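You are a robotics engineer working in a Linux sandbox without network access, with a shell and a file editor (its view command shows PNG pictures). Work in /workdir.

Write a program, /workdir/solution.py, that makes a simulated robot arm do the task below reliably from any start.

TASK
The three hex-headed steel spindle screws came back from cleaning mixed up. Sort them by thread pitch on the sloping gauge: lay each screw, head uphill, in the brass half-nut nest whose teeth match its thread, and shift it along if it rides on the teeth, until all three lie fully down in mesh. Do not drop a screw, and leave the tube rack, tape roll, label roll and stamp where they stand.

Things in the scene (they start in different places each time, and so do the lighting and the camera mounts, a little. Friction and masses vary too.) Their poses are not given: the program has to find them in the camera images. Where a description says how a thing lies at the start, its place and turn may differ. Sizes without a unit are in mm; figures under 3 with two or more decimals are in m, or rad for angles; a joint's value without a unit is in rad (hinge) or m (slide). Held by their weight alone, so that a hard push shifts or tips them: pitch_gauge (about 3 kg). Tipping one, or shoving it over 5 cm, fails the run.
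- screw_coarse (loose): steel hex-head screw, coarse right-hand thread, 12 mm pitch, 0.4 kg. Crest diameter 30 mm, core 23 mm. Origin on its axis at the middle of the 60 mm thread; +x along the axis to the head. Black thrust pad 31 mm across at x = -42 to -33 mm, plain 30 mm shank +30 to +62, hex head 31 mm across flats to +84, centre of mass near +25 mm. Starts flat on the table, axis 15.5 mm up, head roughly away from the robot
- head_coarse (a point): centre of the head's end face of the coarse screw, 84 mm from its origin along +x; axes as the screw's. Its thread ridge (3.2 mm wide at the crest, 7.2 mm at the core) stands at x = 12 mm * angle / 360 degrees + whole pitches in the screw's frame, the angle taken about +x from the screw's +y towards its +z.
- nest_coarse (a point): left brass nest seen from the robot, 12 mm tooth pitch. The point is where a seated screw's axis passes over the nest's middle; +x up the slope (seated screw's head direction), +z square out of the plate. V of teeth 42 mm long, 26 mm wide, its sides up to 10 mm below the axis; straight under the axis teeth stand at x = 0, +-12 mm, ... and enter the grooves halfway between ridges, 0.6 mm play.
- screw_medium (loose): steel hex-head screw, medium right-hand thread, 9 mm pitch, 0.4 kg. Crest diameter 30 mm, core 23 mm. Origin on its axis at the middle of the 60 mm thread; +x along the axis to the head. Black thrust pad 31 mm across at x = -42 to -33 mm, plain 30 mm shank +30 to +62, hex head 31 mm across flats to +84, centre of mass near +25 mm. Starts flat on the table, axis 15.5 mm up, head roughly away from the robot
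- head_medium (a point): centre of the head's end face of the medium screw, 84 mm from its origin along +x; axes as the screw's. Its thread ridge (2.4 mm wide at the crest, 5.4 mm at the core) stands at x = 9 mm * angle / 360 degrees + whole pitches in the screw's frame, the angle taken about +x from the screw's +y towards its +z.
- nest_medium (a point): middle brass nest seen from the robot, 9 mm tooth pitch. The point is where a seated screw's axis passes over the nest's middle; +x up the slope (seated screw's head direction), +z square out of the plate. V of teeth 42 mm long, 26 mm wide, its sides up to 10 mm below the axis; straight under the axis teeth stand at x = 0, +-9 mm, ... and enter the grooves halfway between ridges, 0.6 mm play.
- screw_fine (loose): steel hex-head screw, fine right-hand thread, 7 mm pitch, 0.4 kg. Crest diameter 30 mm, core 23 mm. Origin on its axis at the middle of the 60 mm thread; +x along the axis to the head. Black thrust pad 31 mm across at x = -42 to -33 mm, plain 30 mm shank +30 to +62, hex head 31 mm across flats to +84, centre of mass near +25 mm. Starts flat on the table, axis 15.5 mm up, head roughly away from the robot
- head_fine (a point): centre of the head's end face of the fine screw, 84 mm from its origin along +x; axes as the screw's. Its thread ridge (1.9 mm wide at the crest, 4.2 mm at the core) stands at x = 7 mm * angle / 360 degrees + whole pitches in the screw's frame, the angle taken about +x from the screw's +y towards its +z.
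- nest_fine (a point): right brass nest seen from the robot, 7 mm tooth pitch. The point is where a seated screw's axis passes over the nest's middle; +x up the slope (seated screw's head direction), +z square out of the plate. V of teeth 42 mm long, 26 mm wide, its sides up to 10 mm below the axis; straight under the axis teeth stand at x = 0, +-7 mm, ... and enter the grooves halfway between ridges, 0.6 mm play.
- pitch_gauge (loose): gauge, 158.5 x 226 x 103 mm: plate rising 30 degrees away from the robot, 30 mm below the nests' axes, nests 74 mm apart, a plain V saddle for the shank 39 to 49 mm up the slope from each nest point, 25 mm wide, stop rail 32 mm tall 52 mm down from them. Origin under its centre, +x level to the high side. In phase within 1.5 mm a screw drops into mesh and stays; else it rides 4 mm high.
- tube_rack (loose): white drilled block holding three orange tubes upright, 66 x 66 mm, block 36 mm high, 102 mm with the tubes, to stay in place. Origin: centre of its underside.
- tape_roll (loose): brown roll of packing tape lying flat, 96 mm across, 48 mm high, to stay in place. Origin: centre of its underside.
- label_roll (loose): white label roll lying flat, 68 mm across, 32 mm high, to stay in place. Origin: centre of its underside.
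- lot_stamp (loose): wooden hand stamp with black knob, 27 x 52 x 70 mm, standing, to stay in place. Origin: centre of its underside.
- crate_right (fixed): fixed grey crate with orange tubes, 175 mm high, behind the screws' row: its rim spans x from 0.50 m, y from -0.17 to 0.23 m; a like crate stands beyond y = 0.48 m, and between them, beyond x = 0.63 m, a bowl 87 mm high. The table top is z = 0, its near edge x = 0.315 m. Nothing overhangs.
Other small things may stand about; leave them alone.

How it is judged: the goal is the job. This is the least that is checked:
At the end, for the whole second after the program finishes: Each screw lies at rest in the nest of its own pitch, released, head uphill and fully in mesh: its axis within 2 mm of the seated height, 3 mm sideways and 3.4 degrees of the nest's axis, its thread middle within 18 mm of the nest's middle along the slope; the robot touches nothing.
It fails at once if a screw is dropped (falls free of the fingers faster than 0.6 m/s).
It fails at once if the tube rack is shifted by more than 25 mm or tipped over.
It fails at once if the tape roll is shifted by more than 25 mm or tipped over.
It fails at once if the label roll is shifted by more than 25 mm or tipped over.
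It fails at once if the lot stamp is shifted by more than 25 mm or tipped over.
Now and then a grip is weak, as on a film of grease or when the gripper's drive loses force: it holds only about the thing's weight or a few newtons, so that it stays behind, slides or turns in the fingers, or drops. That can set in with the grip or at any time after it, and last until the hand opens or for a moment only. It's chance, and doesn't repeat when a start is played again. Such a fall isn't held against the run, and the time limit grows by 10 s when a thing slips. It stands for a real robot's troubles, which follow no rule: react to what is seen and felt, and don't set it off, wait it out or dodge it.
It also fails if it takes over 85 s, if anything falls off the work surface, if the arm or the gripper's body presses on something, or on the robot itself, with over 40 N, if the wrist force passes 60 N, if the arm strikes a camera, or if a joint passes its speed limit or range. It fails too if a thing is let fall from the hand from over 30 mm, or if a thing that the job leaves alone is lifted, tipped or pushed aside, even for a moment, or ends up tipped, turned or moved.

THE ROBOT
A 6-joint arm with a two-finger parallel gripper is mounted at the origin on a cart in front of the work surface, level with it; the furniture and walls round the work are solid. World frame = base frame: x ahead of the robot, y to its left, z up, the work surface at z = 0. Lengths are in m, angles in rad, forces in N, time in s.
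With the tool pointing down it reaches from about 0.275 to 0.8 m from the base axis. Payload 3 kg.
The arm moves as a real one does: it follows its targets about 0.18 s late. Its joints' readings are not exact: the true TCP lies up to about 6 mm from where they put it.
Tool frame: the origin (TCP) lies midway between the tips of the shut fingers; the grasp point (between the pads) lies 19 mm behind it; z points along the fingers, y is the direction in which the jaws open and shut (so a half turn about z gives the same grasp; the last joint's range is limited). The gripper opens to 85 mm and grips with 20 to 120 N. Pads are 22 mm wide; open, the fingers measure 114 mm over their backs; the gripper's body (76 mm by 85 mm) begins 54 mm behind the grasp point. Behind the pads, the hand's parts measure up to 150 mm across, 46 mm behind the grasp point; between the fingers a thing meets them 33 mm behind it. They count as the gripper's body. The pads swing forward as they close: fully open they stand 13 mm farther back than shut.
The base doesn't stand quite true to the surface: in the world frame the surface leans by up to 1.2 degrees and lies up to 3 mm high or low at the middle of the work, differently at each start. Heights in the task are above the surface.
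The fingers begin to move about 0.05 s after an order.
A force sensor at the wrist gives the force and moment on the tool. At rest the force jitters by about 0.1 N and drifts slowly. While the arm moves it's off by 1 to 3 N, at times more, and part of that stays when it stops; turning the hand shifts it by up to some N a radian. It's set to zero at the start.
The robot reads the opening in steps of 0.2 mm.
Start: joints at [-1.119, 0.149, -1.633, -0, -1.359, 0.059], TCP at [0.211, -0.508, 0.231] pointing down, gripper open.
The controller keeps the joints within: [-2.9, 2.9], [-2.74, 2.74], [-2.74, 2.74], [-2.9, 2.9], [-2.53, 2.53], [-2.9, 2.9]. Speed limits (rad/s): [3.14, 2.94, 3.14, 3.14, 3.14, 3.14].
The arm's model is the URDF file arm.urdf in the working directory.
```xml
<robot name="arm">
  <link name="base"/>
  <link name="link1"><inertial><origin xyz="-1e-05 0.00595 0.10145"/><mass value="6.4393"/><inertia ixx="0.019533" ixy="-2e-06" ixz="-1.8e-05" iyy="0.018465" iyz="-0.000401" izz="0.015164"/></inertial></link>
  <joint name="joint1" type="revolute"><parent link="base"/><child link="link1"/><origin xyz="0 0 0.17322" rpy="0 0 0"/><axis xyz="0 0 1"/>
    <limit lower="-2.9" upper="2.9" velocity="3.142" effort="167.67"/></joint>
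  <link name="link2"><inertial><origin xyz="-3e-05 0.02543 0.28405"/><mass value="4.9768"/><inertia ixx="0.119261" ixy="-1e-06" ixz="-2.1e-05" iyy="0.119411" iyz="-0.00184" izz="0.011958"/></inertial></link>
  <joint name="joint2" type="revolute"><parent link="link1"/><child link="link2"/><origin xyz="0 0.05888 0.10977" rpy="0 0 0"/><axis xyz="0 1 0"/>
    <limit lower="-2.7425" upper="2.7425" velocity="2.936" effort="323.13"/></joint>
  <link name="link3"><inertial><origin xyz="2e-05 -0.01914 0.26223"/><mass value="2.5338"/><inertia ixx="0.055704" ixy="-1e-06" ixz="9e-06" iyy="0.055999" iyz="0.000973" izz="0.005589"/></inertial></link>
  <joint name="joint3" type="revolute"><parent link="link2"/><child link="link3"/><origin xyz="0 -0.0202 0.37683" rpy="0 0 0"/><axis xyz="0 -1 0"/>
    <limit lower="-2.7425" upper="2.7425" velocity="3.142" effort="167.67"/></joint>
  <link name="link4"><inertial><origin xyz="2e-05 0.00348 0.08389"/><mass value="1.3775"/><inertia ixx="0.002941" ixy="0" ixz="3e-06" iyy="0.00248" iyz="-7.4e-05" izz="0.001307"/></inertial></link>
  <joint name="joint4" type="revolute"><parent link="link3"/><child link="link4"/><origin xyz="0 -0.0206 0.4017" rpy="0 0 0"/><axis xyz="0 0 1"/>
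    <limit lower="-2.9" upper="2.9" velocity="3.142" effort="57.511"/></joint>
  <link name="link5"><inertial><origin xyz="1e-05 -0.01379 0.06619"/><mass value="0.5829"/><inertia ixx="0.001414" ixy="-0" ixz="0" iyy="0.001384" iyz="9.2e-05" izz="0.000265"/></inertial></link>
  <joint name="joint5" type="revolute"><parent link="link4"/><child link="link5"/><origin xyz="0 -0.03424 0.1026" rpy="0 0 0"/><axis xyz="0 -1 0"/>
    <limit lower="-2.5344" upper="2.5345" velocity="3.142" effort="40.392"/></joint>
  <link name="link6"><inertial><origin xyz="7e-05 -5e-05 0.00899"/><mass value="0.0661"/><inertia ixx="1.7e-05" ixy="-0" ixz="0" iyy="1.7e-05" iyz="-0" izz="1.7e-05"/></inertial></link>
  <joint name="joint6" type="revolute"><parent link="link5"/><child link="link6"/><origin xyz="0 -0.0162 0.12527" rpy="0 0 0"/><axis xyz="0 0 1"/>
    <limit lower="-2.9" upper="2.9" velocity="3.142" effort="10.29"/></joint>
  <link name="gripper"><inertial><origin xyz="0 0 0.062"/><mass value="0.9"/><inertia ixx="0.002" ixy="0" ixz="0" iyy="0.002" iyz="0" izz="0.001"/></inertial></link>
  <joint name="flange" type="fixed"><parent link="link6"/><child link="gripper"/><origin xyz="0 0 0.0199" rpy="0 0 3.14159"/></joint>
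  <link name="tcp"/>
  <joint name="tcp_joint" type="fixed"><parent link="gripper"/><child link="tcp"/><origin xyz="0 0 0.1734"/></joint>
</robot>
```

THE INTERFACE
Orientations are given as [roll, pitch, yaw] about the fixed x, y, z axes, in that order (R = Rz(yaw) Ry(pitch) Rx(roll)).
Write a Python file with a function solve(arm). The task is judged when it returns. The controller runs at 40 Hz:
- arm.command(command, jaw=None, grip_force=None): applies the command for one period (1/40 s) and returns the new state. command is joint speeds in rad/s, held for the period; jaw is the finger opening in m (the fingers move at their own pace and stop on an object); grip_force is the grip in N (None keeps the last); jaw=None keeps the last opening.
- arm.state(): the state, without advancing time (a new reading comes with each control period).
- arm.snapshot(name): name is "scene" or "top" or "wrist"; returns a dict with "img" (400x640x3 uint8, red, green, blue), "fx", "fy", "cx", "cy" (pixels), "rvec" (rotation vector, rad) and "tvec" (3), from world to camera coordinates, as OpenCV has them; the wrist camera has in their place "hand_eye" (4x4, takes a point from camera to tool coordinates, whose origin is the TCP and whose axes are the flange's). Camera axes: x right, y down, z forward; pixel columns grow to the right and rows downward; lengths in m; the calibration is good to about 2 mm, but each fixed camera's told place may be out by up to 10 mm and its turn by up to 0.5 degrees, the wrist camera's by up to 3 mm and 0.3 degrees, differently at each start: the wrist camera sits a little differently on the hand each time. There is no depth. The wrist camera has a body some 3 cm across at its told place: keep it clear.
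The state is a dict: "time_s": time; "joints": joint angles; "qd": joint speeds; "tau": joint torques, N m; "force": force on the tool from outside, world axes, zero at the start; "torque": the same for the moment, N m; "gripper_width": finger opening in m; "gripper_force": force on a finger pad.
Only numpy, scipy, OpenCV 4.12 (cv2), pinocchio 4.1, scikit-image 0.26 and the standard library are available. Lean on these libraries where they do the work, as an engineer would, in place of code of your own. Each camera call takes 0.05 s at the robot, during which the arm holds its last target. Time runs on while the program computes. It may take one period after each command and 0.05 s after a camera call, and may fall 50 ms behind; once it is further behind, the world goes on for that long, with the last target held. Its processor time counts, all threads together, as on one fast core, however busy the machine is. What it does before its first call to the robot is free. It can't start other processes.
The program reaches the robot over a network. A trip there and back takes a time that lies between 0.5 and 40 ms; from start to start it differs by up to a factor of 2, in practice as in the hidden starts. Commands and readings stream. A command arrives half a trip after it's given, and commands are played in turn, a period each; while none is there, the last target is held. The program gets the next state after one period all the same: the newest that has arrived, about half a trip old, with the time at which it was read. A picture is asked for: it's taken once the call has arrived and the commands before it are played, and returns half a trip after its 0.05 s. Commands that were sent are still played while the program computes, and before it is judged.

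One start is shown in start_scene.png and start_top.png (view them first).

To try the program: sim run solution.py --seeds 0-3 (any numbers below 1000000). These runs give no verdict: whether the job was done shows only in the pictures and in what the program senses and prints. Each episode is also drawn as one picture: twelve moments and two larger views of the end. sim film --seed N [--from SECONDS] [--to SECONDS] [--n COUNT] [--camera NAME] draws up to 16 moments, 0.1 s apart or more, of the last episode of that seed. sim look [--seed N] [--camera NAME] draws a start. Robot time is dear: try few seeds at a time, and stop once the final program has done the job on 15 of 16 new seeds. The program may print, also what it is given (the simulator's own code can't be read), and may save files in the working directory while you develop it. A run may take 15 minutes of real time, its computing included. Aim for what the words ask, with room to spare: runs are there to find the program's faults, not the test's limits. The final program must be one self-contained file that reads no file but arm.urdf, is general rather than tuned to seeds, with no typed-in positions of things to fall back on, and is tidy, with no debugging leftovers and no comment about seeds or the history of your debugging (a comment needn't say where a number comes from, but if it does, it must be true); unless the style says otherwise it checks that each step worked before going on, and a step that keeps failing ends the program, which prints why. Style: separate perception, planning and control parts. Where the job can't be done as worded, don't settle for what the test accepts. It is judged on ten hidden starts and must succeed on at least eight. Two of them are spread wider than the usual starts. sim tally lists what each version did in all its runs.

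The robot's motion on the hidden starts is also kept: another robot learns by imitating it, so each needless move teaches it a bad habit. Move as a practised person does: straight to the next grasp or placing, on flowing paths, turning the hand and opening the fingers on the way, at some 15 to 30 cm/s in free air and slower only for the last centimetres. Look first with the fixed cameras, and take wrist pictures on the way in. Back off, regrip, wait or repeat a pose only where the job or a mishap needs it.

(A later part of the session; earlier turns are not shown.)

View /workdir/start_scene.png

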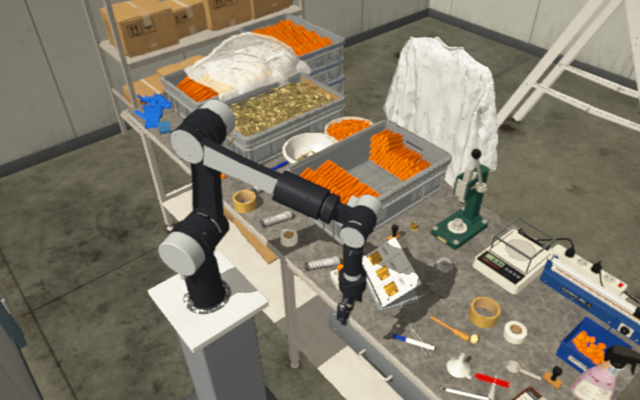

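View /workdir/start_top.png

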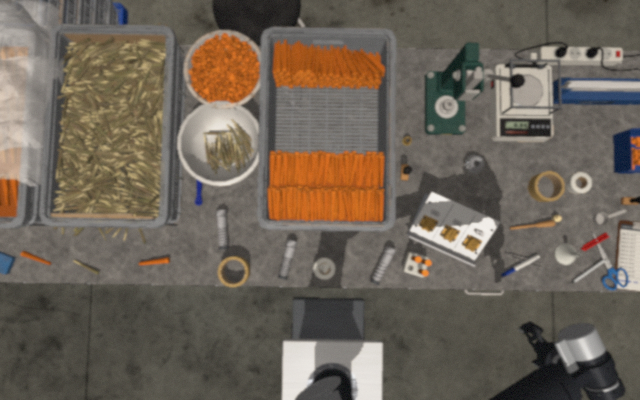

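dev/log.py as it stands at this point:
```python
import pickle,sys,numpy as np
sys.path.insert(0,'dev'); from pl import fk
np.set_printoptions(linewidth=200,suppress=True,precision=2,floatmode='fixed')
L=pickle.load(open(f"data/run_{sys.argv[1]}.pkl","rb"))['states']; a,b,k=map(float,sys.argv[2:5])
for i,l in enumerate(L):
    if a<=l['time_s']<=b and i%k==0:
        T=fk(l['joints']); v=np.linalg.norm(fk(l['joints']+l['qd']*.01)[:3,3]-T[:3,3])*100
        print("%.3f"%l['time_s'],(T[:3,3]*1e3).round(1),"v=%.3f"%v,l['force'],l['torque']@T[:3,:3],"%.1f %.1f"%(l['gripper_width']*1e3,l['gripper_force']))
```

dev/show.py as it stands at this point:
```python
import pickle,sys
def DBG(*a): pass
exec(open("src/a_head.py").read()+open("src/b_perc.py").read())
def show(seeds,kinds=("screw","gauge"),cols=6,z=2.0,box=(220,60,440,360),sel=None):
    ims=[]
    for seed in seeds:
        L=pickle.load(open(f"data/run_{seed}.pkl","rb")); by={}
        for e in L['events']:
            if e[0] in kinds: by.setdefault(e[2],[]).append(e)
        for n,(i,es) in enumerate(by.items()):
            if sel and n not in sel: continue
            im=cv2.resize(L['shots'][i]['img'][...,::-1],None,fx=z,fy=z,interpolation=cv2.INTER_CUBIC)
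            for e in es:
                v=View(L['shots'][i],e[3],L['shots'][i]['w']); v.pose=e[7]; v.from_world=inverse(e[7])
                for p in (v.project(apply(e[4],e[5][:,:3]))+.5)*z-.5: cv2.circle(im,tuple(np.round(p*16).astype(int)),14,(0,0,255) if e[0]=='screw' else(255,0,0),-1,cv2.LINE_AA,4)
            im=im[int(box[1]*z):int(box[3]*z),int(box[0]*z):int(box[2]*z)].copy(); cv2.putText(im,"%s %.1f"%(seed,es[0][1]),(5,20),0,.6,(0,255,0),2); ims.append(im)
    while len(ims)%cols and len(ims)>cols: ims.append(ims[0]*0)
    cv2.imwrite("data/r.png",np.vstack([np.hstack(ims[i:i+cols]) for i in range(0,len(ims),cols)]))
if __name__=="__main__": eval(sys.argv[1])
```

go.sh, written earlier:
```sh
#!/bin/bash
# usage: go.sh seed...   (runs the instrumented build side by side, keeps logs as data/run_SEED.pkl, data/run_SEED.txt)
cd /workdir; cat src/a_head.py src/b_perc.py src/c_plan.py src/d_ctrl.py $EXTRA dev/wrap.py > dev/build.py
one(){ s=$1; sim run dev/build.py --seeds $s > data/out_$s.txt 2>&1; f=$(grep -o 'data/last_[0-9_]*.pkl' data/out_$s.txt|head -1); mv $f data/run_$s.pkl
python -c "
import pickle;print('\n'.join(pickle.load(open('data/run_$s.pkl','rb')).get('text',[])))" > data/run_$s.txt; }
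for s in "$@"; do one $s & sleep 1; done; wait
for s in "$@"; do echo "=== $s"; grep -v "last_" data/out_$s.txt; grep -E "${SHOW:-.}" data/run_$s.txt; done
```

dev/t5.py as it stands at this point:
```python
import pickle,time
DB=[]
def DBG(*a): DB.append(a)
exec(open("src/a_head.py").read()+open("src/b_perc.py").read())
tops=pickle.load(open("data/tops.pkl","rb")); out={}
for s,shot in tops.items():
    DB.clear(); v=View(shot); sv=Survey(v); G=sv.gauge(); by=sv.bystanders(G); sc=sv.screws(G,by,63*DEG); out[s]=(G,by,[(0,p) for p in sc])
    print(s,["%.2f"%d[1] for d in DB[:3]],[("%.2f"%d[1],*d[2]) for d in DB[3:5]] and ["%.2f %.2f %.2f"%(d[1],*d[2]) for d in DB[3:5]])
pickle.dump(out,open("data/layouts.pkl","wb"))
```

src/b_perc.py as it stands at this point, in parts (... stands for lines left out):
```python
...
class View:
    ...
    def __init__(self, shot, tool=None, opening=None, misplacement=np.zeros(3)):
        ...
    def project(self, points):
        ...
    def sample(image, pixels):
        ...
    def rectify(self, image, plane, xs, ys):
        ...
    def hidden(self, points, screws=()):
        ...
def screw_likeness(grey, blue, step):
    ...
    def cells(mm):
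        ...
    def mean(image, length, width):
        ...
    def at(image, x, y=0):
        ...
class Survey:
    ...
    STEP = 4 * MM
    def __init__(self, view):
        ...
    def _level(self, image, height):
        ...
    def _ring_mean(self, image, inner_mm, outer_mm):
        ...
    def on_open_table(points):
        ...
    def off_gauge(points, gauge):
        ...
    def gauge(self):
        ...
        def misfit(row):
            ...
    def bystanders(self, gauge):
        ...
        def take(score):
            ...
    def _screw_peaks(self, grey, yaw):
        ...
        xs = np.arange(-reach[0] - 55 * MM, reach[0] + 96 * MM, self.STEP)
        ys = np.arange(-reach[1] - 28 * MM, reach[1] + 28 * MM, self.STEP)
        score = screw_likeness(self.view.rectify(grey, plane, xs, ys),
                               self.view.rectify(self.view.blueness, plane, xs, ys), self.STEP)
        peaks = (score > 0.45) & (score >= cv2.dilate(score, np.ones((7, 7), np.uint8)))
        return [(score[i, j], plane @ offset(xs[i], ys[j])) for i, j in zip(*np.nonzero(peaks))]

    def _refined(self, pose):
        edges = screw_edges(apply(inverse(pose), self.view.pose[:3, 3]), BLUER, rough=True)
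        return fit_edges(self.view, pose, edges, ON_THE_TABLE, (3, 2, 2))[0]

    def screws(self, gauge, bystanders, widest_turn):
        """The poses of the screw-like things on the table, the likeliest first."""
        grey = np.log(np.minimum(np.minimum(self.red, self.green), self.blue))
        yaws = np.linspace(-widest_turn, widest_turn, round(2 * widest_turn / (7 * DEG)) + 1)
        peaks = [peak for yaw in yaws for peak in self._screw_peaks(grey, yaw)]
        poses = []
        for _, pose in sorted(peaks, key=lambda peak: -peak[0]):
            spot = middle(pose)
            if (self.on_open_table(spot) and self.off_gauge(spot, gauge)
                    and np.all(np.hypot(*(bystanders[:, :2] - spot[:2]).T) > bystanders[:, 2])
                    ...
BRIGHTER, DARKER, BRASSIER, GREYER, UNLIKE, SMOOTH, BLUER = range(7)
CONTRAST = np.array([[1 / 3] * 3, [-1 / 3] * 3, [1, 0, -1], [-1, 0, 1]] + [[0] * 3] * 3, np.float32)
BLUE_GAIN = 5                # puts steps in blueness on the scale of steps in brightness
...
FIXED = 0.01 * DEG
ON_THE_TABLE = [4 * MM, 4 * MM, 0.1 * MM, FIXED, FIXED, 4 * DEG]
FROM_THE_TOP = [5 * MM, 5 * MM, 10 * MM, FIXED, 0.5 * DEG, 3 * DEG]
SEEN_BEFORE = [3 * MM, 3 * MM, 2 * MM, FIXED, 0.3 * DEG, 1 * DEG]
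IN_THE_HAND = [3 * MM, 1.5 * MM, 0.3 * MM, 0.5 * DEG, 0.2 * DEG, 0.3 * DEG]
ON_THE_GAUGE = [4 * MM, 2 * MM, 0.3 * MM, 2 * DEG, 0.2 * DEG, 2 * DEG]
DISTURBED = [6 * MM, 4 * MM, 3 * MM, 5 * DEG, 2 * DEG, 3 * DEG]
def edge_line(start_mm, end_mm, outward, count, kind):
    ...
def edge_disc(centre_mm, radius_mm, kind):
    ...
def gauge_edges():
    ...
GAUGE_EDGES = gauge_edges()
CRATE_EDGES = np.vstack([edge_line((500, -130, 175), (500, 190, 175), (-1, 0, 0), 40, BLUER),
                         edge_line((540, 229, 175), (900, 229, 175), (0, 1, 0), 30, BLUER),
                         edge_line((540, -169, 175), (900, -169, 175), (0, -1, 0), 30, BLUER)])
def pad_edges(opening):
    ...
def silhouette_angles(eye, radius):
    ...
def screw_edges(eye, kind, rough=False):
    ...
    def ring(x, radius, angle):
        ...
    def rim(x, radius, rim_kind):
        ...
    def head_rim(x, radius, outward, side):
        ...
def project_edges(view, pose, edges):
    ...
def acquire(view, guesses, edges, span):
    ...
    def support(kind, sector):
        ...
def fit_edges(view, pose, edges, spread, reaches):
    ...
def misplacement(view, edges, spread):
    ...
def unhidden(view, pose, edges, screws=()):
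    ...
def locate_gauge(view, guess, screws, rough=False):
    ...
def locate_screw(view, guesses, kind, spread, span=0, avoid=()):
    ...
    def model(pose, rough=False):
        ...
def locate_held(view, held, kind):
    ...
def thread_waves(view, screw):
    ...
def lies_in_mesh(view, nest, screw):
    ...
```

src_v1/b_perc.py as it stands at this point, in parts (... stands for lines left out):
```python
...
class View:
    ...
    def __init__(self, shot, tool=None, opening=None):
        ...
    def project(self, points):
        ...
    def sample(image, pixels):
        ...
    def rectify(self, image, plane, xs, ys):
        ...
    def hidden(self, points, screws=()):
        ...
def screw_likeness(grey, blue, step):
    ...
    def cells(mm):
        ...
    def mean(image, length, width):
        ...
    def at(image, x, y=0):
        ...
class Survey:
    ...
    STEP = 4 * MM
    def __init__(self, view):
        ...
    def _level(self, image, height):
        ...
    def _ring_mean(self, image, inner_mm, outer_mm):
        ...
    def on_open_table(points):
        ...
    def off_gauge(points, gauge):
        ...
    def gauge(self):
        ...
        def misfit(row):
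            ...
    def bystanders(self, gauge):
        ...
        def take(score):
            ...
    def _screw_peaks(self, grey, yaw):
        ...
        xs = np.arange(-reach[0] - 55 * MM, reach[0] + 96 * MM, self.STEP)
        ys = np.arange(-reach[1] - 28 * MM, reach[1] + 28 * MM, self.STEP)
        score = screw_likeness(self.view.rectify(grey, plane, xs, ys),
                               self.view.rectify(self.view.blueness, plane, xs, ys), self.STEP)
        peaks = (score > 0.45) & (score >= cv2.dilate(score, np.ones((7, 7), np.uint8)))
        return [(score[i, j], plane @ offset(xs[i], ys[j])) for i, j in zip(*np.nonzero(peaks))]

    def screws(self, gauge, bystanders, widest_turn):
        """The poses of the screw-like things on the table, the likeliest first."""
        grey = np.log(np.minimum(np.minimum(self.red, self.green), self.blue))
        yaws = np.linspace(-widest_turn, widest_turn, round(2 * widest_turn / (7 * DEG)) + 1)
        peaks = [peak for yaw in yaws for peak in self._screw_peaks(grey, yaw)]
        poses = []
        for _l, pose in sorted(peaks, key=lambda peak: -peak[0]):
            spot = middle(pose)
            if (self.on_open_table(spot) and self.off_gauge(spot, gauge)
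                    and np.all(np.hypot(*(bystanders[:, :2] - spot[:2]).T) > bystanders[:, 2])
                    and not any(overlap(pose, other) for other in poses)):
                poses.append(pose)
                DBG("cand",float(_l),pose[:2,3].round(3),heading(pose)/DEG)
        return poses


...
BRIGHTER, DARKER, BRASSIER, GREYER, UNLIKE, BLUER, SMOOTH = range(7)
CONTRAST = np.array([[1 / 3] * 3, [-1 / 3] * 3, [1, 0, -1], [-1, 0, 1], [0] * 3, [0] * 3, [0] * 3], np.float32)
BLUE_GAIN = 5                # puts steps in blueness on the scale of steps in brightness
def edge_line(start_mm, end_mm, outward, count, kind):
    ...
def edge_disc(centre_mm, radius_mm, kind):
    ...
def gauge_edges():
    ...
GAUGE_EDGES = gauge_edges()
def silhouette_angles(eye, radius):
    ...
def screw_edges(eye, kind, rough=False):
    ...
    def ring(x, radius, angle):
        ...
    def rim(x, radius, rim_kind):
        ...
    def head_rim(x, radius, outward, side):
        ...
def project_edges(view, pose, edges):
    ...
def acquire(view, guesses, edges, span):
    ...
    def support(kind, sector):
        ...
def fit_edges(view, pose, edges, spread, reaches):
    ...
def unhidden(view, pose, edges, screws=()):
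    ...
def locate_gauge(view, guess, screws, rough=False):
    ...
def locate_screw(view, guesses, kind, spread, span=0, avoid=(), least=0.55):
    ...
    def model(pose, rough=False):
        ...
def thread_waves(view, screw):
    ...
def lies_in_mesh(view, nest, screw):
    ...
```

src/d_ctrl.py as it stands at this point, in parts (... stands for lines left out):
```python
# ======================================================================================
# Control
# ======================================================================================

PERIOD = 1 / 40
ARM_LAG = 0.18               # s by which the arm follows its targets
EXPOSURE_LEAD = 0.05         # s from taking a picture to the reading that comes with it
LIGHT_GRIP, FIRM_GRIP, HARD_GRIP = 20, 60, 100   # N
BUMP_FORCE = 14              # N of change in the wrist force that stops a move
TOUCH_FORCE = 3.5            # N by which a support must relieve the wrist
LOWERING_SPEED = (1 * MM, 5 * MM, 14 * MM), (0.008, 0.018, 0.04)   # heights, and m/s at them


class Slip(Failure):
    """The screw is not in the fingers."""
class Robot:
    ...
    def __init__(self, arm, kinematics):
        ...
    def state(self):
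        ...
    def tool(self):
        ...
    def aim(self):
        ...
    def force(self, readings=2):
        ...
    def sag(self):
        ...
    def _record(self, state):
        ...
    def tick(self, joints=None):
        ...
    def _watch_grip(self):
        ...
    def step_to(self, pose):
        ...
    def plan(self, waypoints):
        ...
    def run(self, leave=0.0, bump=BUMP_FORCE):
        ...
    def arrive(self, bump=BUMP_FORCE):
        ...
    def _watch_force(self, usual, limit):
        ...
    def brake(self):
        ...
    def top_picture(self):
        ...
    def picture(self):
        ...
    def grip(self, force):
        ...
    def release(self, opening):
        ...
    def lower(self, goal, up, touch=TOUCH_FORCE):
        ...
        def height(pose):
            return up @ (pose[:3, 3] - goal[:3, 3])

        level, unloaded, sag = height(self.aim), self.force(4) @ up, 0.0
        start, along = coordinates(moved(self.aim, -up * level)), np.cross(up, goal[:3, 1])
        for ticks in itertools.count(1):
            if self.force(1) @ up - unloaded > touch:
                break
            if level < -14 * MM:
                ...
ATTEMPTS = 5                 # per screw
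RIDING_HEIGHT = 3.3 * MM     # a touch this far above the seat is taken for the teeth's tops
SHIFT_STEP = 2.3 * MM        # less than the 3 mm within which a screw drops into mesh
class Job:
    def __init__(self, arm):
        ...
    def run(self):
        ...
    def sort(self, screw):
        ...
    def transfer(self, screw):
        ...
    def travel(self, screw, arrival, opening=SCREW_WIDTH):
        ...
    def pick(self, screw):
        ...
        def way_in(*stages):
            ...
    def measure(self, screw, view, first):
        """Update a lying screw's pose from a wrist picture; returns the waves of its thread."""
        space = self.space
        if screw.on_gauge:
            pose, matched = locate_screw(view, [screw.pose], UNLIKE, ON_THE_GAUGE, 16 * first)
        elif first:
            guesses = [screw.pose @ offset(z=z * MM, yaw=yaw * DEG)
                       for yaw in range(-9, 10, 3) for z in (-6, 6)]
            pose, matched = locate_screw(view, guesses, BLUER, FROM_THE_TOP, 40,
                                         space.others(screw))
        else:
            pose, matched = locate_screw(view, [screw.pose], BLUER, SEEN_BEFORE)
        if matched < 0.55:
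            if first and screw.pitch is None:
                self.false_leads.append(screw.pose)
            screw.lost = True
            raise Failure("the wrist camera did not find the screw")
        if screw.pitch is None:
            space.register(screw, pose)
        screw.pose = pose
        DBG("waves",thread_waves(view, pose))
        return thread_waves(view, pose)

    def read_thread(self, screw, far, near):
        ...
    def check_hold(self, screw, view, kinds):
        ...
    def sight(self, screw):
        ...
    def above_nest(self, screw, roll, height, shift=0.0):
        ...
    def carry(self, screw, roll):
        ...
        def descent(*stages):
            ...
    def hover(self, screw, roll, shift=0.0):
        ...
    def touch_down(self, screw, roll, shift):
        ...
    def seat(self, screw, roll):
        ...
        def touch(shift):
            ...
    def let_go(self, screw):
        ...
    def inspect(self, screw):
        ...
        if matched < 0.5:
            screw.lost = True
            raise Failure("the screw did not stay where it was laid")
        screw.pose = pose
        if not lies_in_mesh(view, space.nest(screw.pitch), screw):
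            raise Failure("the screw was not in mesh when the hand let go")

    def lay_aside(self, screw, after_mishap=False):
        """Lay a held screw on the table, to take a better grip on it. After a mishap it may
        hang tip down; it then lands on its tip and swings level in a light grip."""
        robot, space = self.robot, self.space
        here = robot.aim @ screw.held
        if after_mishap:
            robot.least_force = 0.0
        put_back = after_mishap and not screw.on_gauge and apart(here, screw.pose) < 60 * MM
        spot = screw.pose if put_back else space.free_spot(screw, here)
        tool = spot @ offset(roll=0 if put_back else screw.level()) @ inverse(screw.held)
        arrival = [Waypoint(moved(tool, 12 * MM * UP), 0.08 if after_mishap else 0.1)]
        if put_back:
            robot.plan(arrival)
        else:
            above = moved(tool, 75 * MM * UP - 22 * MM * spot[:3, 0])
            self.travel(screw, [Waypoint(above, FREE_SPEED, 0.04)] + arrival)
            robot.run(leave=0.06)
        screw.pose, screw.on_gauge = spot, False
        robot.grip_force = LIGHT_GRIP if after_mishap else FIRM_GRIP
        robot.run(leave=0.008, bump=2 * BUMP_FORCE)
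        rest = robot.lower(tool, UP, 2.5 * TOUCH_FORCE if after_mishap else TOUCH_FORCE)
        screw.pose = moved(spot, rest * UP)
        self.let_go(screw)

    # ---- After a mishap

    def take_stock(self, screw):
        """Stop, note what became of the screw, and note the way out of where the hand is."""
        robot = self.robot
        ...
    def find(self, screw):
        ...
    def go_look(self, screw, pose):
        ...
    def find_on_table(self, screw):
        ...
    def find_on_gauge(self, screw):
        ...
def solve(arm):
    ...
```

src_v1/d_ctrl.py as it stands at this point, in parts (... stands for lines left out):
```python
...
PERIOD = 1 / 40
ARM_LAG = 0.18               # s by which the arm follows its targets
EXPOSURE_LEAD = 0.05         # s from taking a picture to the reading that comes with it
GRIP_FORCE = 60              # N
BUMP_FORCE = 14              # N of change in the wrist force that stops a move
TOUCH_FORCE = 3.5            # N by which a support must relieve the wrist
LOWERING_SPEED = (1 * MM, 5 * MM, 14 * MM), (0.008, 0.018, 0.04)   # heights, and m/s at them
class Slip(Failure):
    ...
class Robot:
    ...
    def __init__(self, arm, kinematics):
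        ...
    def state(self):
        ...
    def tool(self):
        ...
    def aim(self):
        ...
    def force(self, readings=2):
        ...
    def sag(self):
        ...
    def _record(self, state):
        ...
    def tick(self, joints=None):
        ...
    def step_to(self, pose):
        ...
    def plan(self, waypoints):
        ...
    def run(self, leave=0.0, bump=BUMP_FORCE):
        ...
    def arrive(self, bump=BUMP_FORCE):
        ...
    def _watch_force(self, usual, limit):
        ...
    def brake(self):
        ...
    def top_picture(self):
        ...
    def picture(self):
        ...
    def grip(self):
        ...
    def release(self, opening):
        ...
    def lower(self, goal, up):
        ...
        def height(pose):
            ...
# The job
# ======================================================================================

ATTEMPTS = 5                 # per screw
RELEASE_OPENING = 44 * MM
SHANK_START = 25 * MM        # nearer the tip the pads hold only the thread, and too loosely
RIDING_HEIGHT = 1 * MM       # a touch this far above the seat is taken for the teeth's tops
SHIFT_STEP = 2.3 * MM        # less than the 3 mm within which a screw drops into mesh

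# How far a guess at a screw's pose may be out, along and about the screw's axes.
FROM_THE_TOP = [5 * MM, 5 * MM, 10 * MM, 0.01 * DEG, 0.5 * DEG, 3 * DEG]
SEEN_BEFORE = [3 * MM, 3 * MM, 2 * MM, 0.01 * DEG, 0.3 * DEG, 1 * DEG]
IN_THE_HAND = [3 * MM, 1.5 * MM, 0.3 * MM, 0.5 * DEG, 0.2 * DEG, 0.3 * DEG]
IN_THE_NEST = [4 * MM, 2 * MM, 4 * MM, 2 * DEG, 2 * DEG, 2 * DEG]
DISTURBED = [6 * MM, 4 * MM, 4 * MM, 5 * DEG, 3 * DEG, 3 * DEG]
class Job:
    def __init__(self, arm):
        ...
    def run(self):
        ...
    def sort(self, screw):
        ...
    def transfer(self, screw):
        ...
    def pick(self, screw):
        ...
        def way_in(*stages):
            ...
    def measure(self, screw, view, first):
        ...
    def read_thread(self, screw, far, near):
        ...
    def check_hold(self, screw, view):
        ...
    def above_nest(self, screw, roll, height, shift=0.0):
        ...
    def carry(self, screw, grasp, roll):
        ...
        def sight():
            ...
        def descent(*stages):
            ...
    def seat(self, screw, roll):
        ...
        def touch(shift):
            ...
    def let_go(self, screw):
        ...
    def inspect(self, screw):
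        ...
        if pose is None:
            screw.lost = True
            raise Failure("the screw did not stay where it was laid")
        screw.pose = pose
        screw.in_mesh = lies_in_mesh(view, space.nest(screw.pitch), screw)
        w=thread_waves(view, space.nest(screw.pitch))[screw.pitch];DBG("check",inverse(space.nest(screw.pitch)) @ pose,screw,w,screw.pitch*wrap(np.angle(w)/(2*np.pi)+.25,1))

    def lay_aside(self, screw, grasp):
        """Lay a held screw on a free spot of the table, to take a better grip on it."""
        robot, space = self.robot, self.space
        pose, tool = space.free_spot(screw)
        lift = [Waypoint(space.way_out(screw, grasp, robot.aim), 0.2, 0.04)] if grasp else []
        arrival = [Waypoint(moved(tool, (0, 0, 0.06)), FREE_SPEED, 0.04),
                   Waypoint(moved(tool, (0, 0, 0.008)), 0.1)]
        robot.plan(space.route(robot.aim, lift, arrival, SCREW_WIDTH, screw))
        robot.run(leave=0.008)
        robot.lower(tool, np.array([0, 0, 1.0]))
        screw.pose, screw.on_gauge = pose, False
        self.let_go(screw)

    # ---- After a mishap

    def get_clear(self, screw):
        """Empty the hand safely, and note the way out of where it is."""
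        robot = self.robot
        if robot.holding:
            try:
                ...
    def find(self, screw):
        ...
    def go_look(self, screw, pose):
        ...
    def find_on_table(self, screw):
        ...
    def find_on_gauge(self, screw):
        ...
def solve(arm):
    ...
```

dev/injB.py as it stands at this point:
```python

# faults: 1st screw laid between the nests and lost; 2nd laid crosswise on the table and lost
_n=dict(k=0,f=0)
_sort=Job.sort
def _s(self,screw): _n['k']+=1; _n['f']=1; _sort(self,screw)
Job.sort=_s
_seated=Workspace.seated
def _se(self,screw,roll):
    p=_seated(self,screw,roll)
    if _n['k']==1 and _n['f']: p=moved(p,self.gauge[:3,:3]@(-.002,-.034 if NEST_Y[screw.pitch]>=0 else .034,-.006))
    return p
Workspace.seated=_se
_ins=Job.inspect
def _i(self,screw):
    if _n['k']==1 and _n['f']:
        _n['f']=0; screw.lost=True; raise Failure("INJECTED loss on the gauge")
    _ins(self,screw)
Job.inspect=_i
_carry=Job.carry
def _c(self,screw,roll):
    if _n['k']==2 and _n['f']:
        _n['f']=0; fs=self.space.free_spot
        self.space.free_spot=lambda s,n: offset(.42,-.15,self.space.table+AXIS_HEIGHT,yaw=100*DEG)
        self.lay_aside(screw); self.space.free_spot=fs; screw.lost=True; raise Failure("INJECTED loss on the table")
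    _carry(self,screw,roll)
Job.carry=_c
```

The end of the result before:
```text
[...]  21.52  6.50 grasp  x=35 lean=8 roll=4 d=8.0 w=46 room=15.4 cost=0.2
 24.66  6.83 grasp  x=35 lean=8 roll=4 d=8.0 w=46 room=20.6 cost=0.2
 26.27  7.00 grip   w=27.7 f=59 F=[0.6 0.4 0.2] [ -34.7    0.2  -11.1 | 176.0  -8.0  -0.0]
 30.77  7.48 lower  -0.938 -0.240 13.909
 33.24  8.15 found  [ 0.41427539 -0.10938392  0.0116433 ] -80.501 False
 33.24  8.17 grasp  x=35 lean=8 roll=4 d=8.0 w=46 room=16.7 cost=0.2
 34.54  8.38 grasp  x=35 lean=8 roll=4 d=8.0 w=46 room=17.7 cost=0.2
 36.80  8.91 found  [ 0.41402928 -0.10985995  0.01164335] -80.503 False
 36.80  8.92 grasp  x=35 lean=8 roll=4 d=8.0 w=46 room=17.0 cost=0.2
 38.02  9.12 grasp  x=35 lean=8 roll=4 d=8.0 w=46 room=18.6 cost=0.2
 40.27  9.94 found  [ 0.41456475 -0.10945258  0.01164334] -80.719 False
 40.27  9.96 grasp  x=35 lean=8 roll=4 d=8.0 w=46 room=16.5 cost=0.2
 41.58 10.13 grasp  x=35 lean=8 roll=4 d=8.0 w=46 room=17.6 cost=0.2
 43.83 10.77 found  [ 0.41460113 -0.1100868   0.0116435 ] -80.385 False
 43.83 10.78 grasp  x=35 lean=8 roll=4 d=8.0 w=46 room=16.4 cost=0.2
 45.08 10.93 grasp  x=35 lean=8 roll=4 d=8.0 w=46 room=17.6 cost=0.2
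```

```bash
cd /workdir; python dev/log.py 12 22.6 24.1 2; grep -E "screw|waves|route" data/run_34.txt | sed -n '/ 33\.24/,/ 36\.80/p' | cut -c1-200; python dev/show.py "show([12,34],z=1.5,box=(200,40,480,350),cols=7,sel=[13,14,15,16,23,24,25,26])"; python - <<'E'
import pickle,cv2,numpy as np
L=pickle.load(open('data/run_34.pkl','rb')); t=[s for s in L['shots'] if s['name']=='top']
cv2.imwrite('data/r2.png',np.hstack([cv2.resize(s['img'][170:380,170:470,::-1],None,fx=3,fy=3,interpolation=cv2.INTER_CUBIC) for s in t[:2]]))
E
```

View /workdir/data/r.png

View /workdir/data/r2.png

```text
22.642 [ 415.10 -174.60   96.20] v=0.156 [ 0.21 -0.05 -3.55] [-0.00 -0.31  0.01] 27.5 61.1
22.692 [ 412.40 -168.90   90.80] v=0.176 [ 0.36 -0.04 -3.11] [ 0.01 -0.21  0.00] 27.5 61.1
22.742 [ 409.70 -163.40   84.50] v=0.167 [-0.36 -0.34 -3.95] [ 0.12 -0.27  0.01] 27.5 61.1
22.792 [ 408.90 -159.30   77.90] v=0.148 [ 0.16 -0.11 -2.85] [ 0.10 -0.21  0.02] 27.5 61.1
22.842 [ 409.10 -156.50   71.20] v=0.145 [ 0.72 -0.01 -3.70] [ 0.05 -0.17  0.01] 27.5 61.1
22.892 [ 409.20 -154.20   64.40] v=0.139 [ 1.68 -0.48 -3.64] [ 0.05 -0.18  0.02] 27.5 61.1
22.942 [ 409.20 -152.30   58.10] v=0.126 [ 0.86 -0.17 -3.21] [ 0.07 -0.17  0.01] 27.5 61.1
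22.992 [ 409.40 -150.80   52.40] v=0.110 [ 0.68 -0.37 -3.13] [ 0.07 -0.18  0.01] 27.5 61.1
23.042 [ 409.90 -149.70   47.40] v=0.096 [ 0.52 -0.35 -3.19] [ 0.06 -0.18  0.01] 27.5 61.1
23.092 [ 410.90 -148.90   43.10] v=0.086 [1.14 0.24 3.73] [ 0.06 -0.07  0.01] 27.7 61.6
23.142 [ 412.10 -148.30   39.10] v=0.083 [2.33 0.37 8.53] [-0.05 -0.13  0.01] 27.7 62.1
23.192 [ 413.00 -147.70   35.10] v=0.084 [2.32 0.77 6.91] [-0.02 -0.04 -0.01] 27.7 62.0
23.242 [ 413.70 -147.10   31.10] v=0.083 [2.97 0.38 6.08] [-0.02 -0.14  0.05] 27.7 61.9
23.292 [ 414.20 -146.60   27.20] v=0.076 [2.86 0.04 6.32] [-0.02 -0.10  0.02] 27.7 62.1
23.342 [ 414.60 -146.10   23.70] v=0.066 [ 1.82 -0.52  6.31] [-0.08 -0.27 -0.04] 27.7 62.5
23.392 [ 414.90 -145.70   20.70] v=0.057 [1.54 0.28 5.69] [ 0.01 -0.27  0.01] 27.7 62.8
23.442 [ 415.00 -145.30   18.10] v=0.050 [1.60 0.92 6.03] [ 0.08 -0.27  0.04] 27.7 63.0
23.492 [ 415.30 -145.10   15.90] v=0.042 [ 2.22 -0.21  5.19] [ 0.07 -0.29  0.11] 27.7 63.2
23.542 [ 415.50 -144.90   13.90] v=0.037 [2.25 0.73 4.23] [-0.11 -0.29 -0.07] 27.7 63.3
23.592 [ 415.70 -144.90   12.30] v=0.031 [ 1.15 -0.45  5.07] [-0.06 -0.38 -0.02] 27.7 63.5
23.642 [ 415.90 -144.90   10.80] v=0.027 [ 1.35 -0.88  4.75] [-0.13 -0.50 -0.02] 27.7 63.7
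23.692 [ 416.00 -144.90    9.60] v=0.023 [ 1.97 -0.84  5.16] [-0.08 -0.41 -0.01] 27.7 63.8
23.742 [ 416.20 -144.90    8.50] v=0.020 [ 2.00 -0.21  4.67] [-0.03 -0.35 -0.00] 27.7 63.9
23.792 [ 416.40 -145.00    7.60] v=0.009 [-3.62  1.79 23.98] [ 0.79 -0.73  0.02] 27.7 66.0
23.842 [ 416.60 -145.10    7.50] v=0.013 [-7.98  0.60 40.86] [ 0.89 -1.10  0.07] 27.7 67.8
23.892 [ 416.90 -145.20    7.50] v=0.003 [-7.10  0.17 35.33] [ 0.73 -1.11  0.08] 27.7 67.3
23.942 [ 417.00 -145.20    7.40] v=0.016 [3.27 1.15 4.20] [-0.03  0.15  0.03] 29.1 22.4
23.992 [ 417.40 -145.40    7.10] v=0.010 [ 0.15 -0.15 -0.49] [ 0.04 -0.13  0.02] 36.0 0.0
24.042 [ 417.50 -145.50    6.90] v=0.004 [-0.03 -0.38 -0.22] [ 0.04 -0.14  0.02] 43.0 0.0
24.092 [ 417.50 -145.20    6.80] v=0.008 [ 0.40 -0.30 -0.29] [ 0.03 -0.13  0.02] 45.2 0.0
 33.24  8.18 route  1 0.020 [[346.0, -87.0, 167.0], [403.0, -95.0, 133.0], [421.0, -145.0, 4.0]]
 34.54  8.33 screw  [ 412.2 -109.2   10.0 |   0.0  -0.0 -77.3] n=77 m=0.66
 34.54  8.34 screw  [ 412.0 -109.2   10.0 |   0.0  -0.0 -77.4] n=77 m=0.68
 34.54  8.36 screw  [ 413.3 -109.0   10.2 |   0.0   0.0 -82.9] n=77 m=0.55
 34.54  8.36 waves  12:0.20@-3.64 9:0.34@0.94 7:0.19@-2.19
 34.54  8.39 route  1 0.023 [[410.0, -118.0, 71.0], [420.0, -144.0, 2.0]]
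 34.93  8.44 screw  [ 413.1 -109.0   11.7 |   0.0  -0.0 -77.4] n=77 m=0.52
 35.15  8.46 route  1 0.036 [[406.0, -119.0, 115.0], [347.0, -103.0, 158.0], [287.0, -88.0, 200.0]]
 36.80  8.93 route  1 0.021 [[345.0, -92.0, 167.0], [403.0, -95.0, 133.0], [421.0, -145.0, 4.0]]
```

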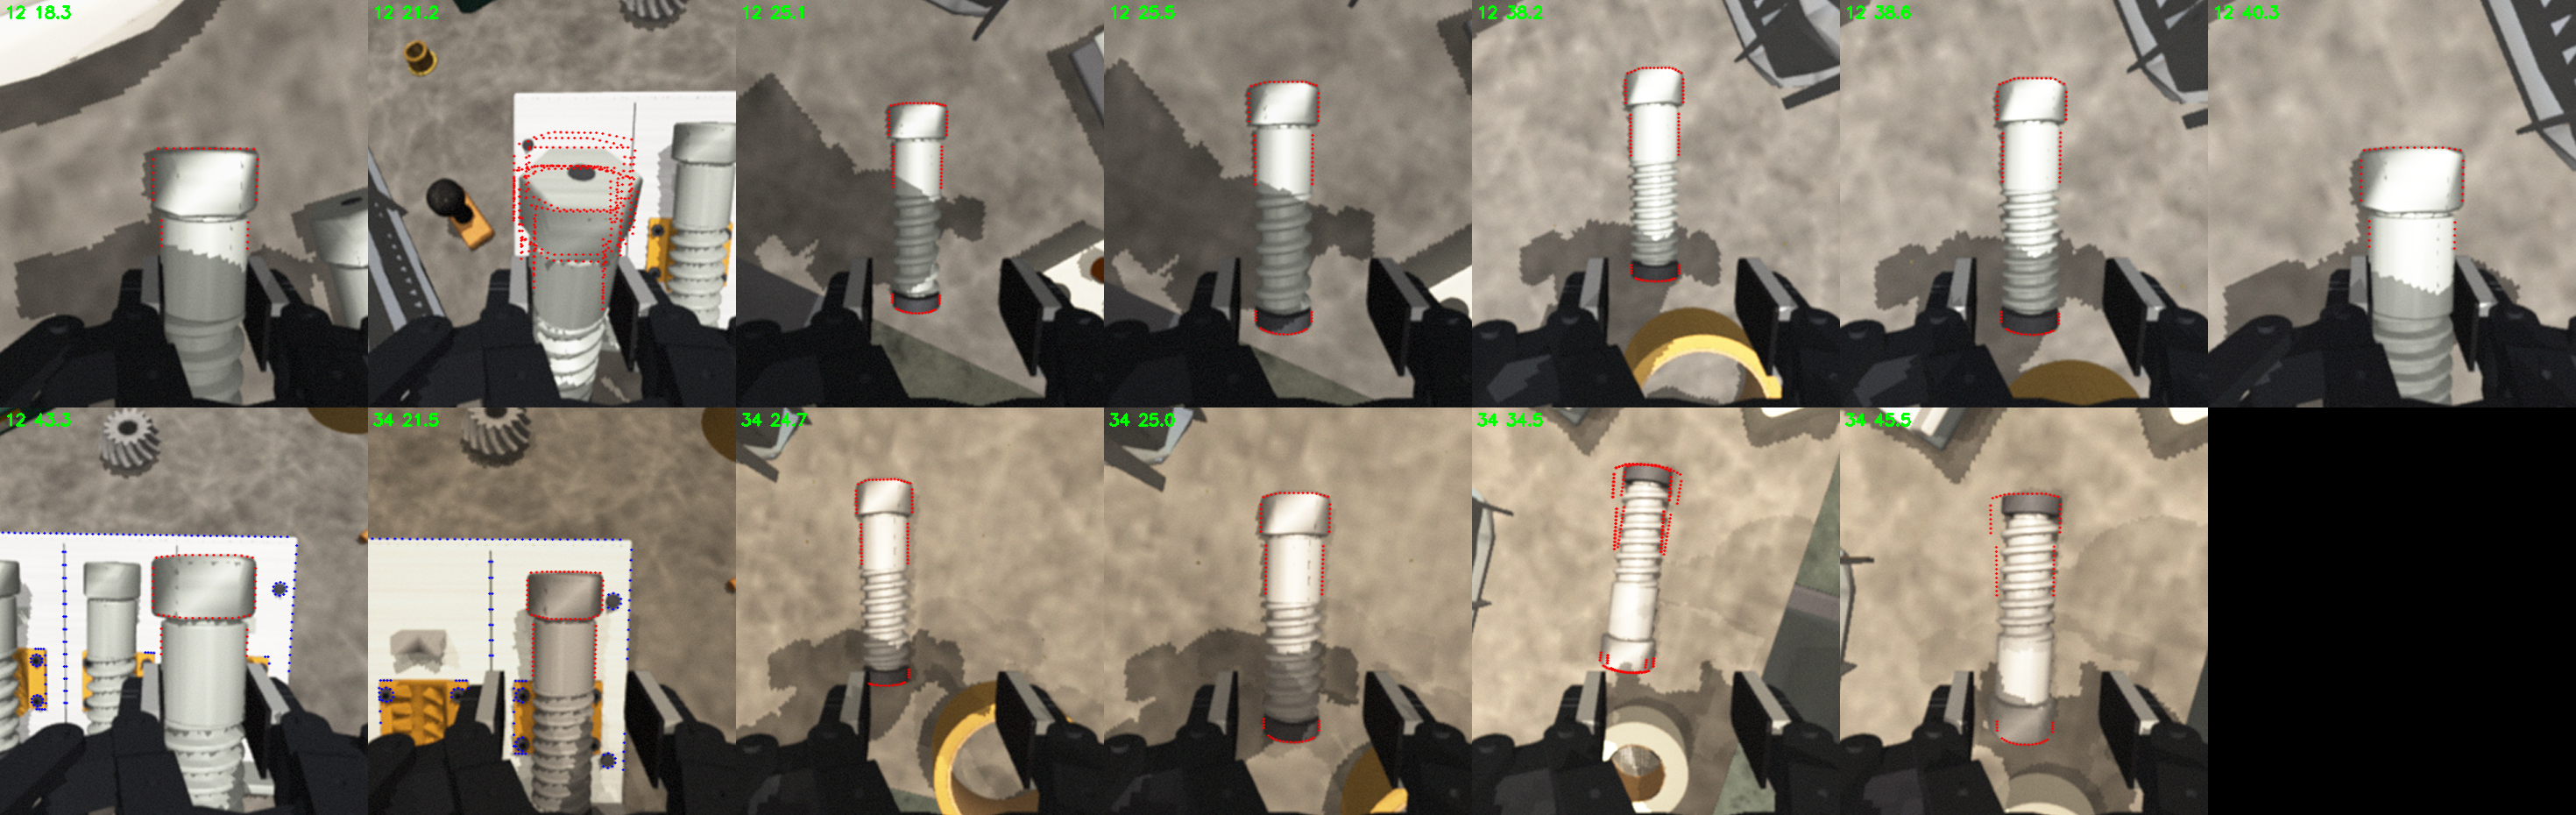

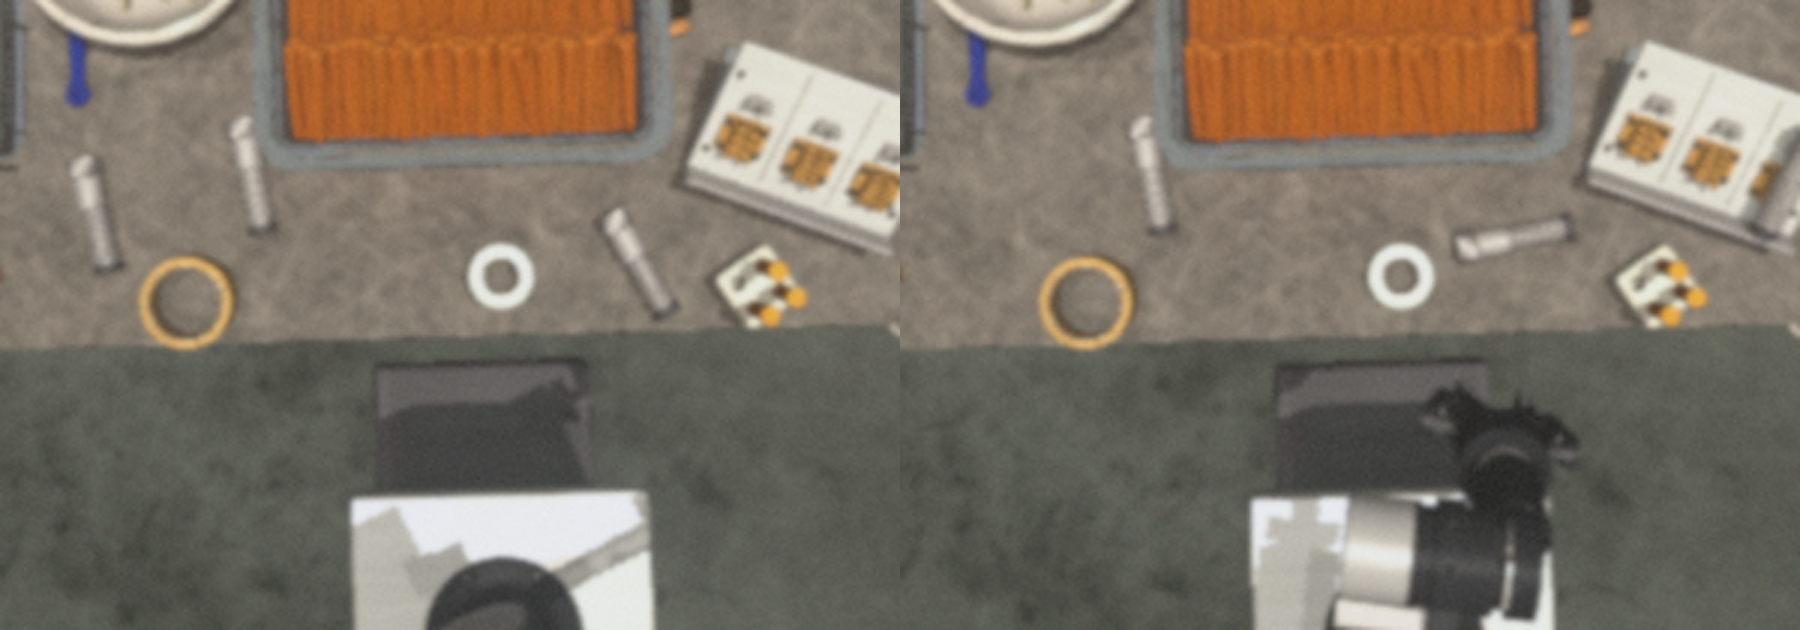

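```bash
cd /workdir; python - <<'E'
exec(open('dev/ed.py').read())
s=open('src/b_perc.py').read()
s=between(s,"    def _refined(self","    def screws(self",'''    def _refined(self, pose):
        """The pose fitted to the screw's outline, with the pad at the darker end."""
        edges = screw_edges(apply(inverse(pose), self.view.pose[:3, 3]), BLUER, rough=True)
        pose, _ = fit_edges(self.view, pose, edges, ON_THE_TABLE, (3, 2, 2))
        ends = self.view.project(apply(pose, [[(-37 * MM, 0, 10 * MM), (79 * MM, 0, 10 * MM)]]))
        pad, head = self.view.sample(self.green, ends)[0]
        return pose @ offset(x=42 * MM, yaw=np.pi) if pad > 1.2 * head else pose

''')
open('src/b_perc.py','w').write(s)
s=open('src/d_ctrl.py').read()
s=sub(s,"LIGHT_GRIP, FIRM_GRIP, HARD_GRIP = 20, 60, 100   # N\n","FIRM_GRIP = 60               # N\nHARD_GRIP = 100              # N, far from the screw's centre of mass\n")
s=sub(s,"if matched < 0.55:\n            if first and screw.pitch is None:","if matched < (0.55 if screw.on_gauge else 0.7):\n            if first and screw.pitch is None:")
s=between(s,"    def lay_aside(self","    # ---- After a mishap",'''    def lay_aside(self, screw, after_mishap=False):
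        """Lay a held screw on the table, to take a better grip on it. After a mishap it may
        hang tip down; it then lands on its tip and is pressed level."""
        robot, space = self.robot, self.space
        here = robot.aim @ screw.held
        if after_mishap:
            robot.least_force = 0.0
        if after_mishap and not screw.on_gauge and apart(here, screw.pose) < 60 * MM:
            spot, tool = screw.pose, screw.pose @ inverse(screw.held)
            robot.plan([Waypoint(moved(tool, 8 * MM * UP), 0.08)])
        else:
            spot = moved(space.free_spot(screw, here), TABLE_DOUBT * UP)
            tool = spot @ offset(roll=screw.level()) @ inverse(screw.held)
            above = moved(tool, 70 * MM * UP - 22 * MM * spot[:3, 0])
            self.travel(screw, [Waypoint(above, FREE_SPEED, 0.04),
                                Waypoint(moved(tool, 8 * MM * UP), 0.09)])
            robot.run(leave=0.06)
        screw.pose, screw.on_gauge = spot, False
        robot.run(leave=0.008, bump=2 * BUMP_FORCE)
        rest = robot.lower(tool, UP, 2 * TOUCH_FORCE if after_mishap else TOUCH_FORCE)
        screw.pose = moved(spot, rest * UP)
        self.let_go(screw)

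''')
s=sub(s,"SHIFT_STEP = 2.3","TABLE_DOUBT = 4 * MM         # by which the table may lie higher than where it was measured\nSHIFT_STEP = 2.3")
s=sub(s,"if level < -14 * MM:","if level < -18 * MM:")
open('src/d_ctrl.py','w').write(s)
E
cat > dev/make.sh <<'E'
#!/bin/bash
cd /workdir; cat src/a_head.py src/b_perc.py src/c_plan.py src/d_ctrl.py | grep -vE '^\s*DBG\(' > solution.py
grep -n "DBG" solution.py; awk 'length>100{print FILENAME": "FNR": "length}' solution.py; python -m pyflakes solution.py 2>/dev/null; wc -l solution.py; md5sum solution.py
E
chmod +x dev/make.sh; dev/make.sh
cat > dev/injC.py <<'E'

# faults: 1st screw laid crosswise on the table and lost; 2nd loose fingers at lift; 3rd loose fingers in mid carry (both with a drop in pad force)
_n=dict(k=0,f=0,grips=0,t=None,jaw=None)
_sort=Job.sort
def _s(self,screw): _n['k']+=1; _n['f']=1; _n['grips']=0; _n['t']=None; _sort(self,screw)
Job.sort=_s
_carry=Job.carry
def _c(self,screw,roll):
    if _n['k']==1 and _n['f']:
        _n['f']=0; fs=self.space.free_spot
        self.space.free_spot=lambda s,n: offset(.42,-.13,self.space.table+AXIS_HEIGHT,yaw=105*DEG)
        self.lay_aside(screw); self.space.free_spot=fs; screw.lost=True; raise Failure("INJECTED loss on the table")
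    _carry(self,screw,roll)
Job.carry=_c
_grip=Robot.grip
def _g(self,f):
    _grip(self,f); _n['grips']+=1; _n['t']=self.state['time_s']; _n['jaw']=None
Robot.grip=_g
def HOOK(jaw,st):
    if jaw!=0 or _n['t'] is None or _n['grips']!=1 or _n['k']==1: return jaw
    a,b={3:(1.3,2.2),2:(0.1,9)}[_n['k']]; dt=st['time_s']-_n['t']
    if not a<=dt<=b: return jaw
    if _n['jaw'] is None: _n['jaw']=0.0285
    _n['jaw']+=np.clip((st['gripper_force']-6)*6e-6,-1e-4,1e-4)
    return _n['jaw']
E
export SHOW="survey|grip|seat|check|spot|found|lower|grasp"; EXTRA=dev/injC.py dev/go.sh 14
```

```text
solution.py: 550: 101
solution.py: 604: 102
solution.py: 664: 101
solution.py: 834: 103
solution.py: 1041: 102
1558 solution.py
55c2c254a036897d2223bf2c265d30df  solution.py
=== 14
seed 14: ran (49.57 s, 0.37 s of it while the program computed)
  peaks (forces smoothed over 0.04 s; joint_speed as a share of its limit): {'wrist_N': 24.62, 'joint_speed': 0.65}
  printed:
    7.8 s: INJECTED loss on the table.
    18.2 s: the screw of 9 mm pitch lies in mesh.
    22.2 s: the grip went weak.
    26.6 s: the grip went weak.
    34.5 s: the screw of 12 mm pitch lies in mesh.
    39.1 s: the grip went weak.
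    47.8 s: the screw of 7 mm pitch lies in mesh.
seed 14 drawn, picture: /workdir/pics/film_25_14.png
1 run
  0.00  2.26 survey [ 383.7 -172.9   15.5 |  -0.0  -0.0 -46.1] [ 389.7  123.0   15.5 |  -0.0   0.0  11.8] [ 490.7  339.2   15.5 |  -0.0   0.0 -22.1] G[ 529.3 -359.0   70.0 |   0.0 -30.0 -15.1]
  0.00  2.28 grasp  x=35 lean=8 roll=0 d=8.0 w=46 room=40.1 cost=0.0
  0.00  2.30 grasp  x=35 lean=12 roll=0 d=8.0 w=46 room=18.4 cost=0.4
  0.00  2.31 grasp  x=35 lean=8 roll=0 d=8.0 w=46 room=31.9 cost=0.0
  0.00  2.33 grasp  x=35 lean=8 roll=0 d=8.0 w=46 room=40.1 cost=0.0
  2.04  2.52 grasp  x=35 lean=8 roll=0 d=8.0 w=46 room=45.2 cost=0.0
  3.67  2.63 grip   w=27.7 f=59 F=[-0.1  0.1 -1.5] [ -34.3    0.0  -11.2 | 180.0  -8.0  -0.0]
  7.70  2.94 lower  -4.679 0.123 22.836
 10.15  3.75 found  [ 0.42026774 -0.12983103  0.01294954] 105.575 False
 10.15  3.77 grasp  x=35 lean=8 roll=-4 d=8.0 w=46 room=17.9 cost=0.2
 11.93  3.96 grasp  x=35 lean=8 roll=-4 d=8.0 w=46 room=17.8 cost=0.2
 13.57  4.08 grip   w=27.7 f=60 F=[-0.4  1.7 24.4] [ -34.2   -0.4  -11.1 | -176.0  -8.0   0.0]
 17.43  4.63 lower  0.294 0.404 13.756
 17.43  4.63 seat   h=0.3 at [  -1.3   -0.1    0.0 |   3.9  -0.1   0.0] wanted [  -2.2   -0.0   -0.0 |   3.9   0.0   0.0]
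 18.13  4.74 check  [  -2.5    0.1    0.1 |   3.2  -0.0  -0.1] p=9 ridge=0.00 wave=0.39 e=-1.13 ends=-0.31
 18.13  4.75 grasp  x=35 lean=8 roll=0 d=8.0 w=46 room=13.9 cost=0.0
 20.20  4.96 grasp  x=35 lean=8 roll=-4 d=8.0 w=46 room=14.3 cost=0.2
 21.85  5.10 grip   w=27.5 f=59 F=[ 0.9 -0.  -0.6] [ -34.6    0.1  -11.3 | -176.0  -8.0   0.0]
 23.70  5.32 lower  3.419 0.606 12.864
 23.85  5.34 grasp  x=35 lean=8 roll=-4 d=8.0 w=46 room=14.7 cost=0.2
 24.93  5.51 grasp  x=35 lean=8 roll=0 d=8.0 w=46 room=13.8 cost=0.0
 26.58  5.67 grip   w=29.3 f=11 F=[-0.6 -0.3  1. ] [ -34.0    0.8  -11.3 | 179.9  -8.0  -0.1]
 26.76  5.81 lower  -0.621 0.050 -2.835
 26.91  5.82 grasp  x=35 lean=8 roll=0 d=8.0 w=46 room=13.9 cost=0.0
 27.98  5.99 grasp  x=35 lean=8 roll=-4 d=8.0 w=46 room=14.5 cost=0.2
 29.61  6.14 grip   w=27.7 f=59 F=[ 0.6  0.2 -0.8] [ -34.5    0.2  -11.2 | -176.0  -8.0   0.0]
 33.76  6.67 lower  0.386 0.168 11.441
 33.76  6.67 seat   h=0.4 at [  -2.1   -0.8    0.0 |   3.7  -0.1  -0.1] wanted [  -2.9   -0.0   -0.0 |   3.7   0.0   0.0]
 34.46  6.81 check  [  -3.4    0.0    0.1 |   2.8  -0.0   0.0] p=12 ridge=0.00 wave=0.43 e=-1.22 ends=-0.47
 34.46  6.82 grasp  x=35 lean=8 roll=0 d=8.0 w=46 room=32.2 cost=0.0
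 37.15  7.12 grasp  x=35 lean=8 roll=0 d=8.0 w=46 room=31.3 cost=0.0
 38.78  7.26 grip   w=27.7 f=60 F=[ 0.3 -0.5 -0.4] [ -34.4    0.3  -11.1 | 180.0  -8.0  -0.0]
 39.31  7.47 grasp  x=35 lean=8 roll=0 d=8.0 w=46 room=31.5 cost=0.0
 40.03  7.65 grasp  x=35 lean=8 roll=0 d=8.0 w=46 room=29.4 cost=0.0
 41.67  7.79 grip   w=27.7 f=60 F=[ 0.4 -0.4 -0.3] [ -34.3   -0.1  -11.0 | -180.0  -8.0  -0.0]
 47.03  8.48 lower  0.356 0.086 12.404
 47.03  8.48 seat   h=0.4 at [  -0.5   -0.4    0.1 |  -0.2  -0.1   0.0] wanted [  -1.8   -0.0   -0.0 |  -0.1  -0.0   0.0]
 47.73  8.59 check  [  -2.1   -0.2    0.1 |  -0.6  -0.0   0.1] p=7 ridge=0.00 wave=0.37 e=-1.25 ends=-0.37
```

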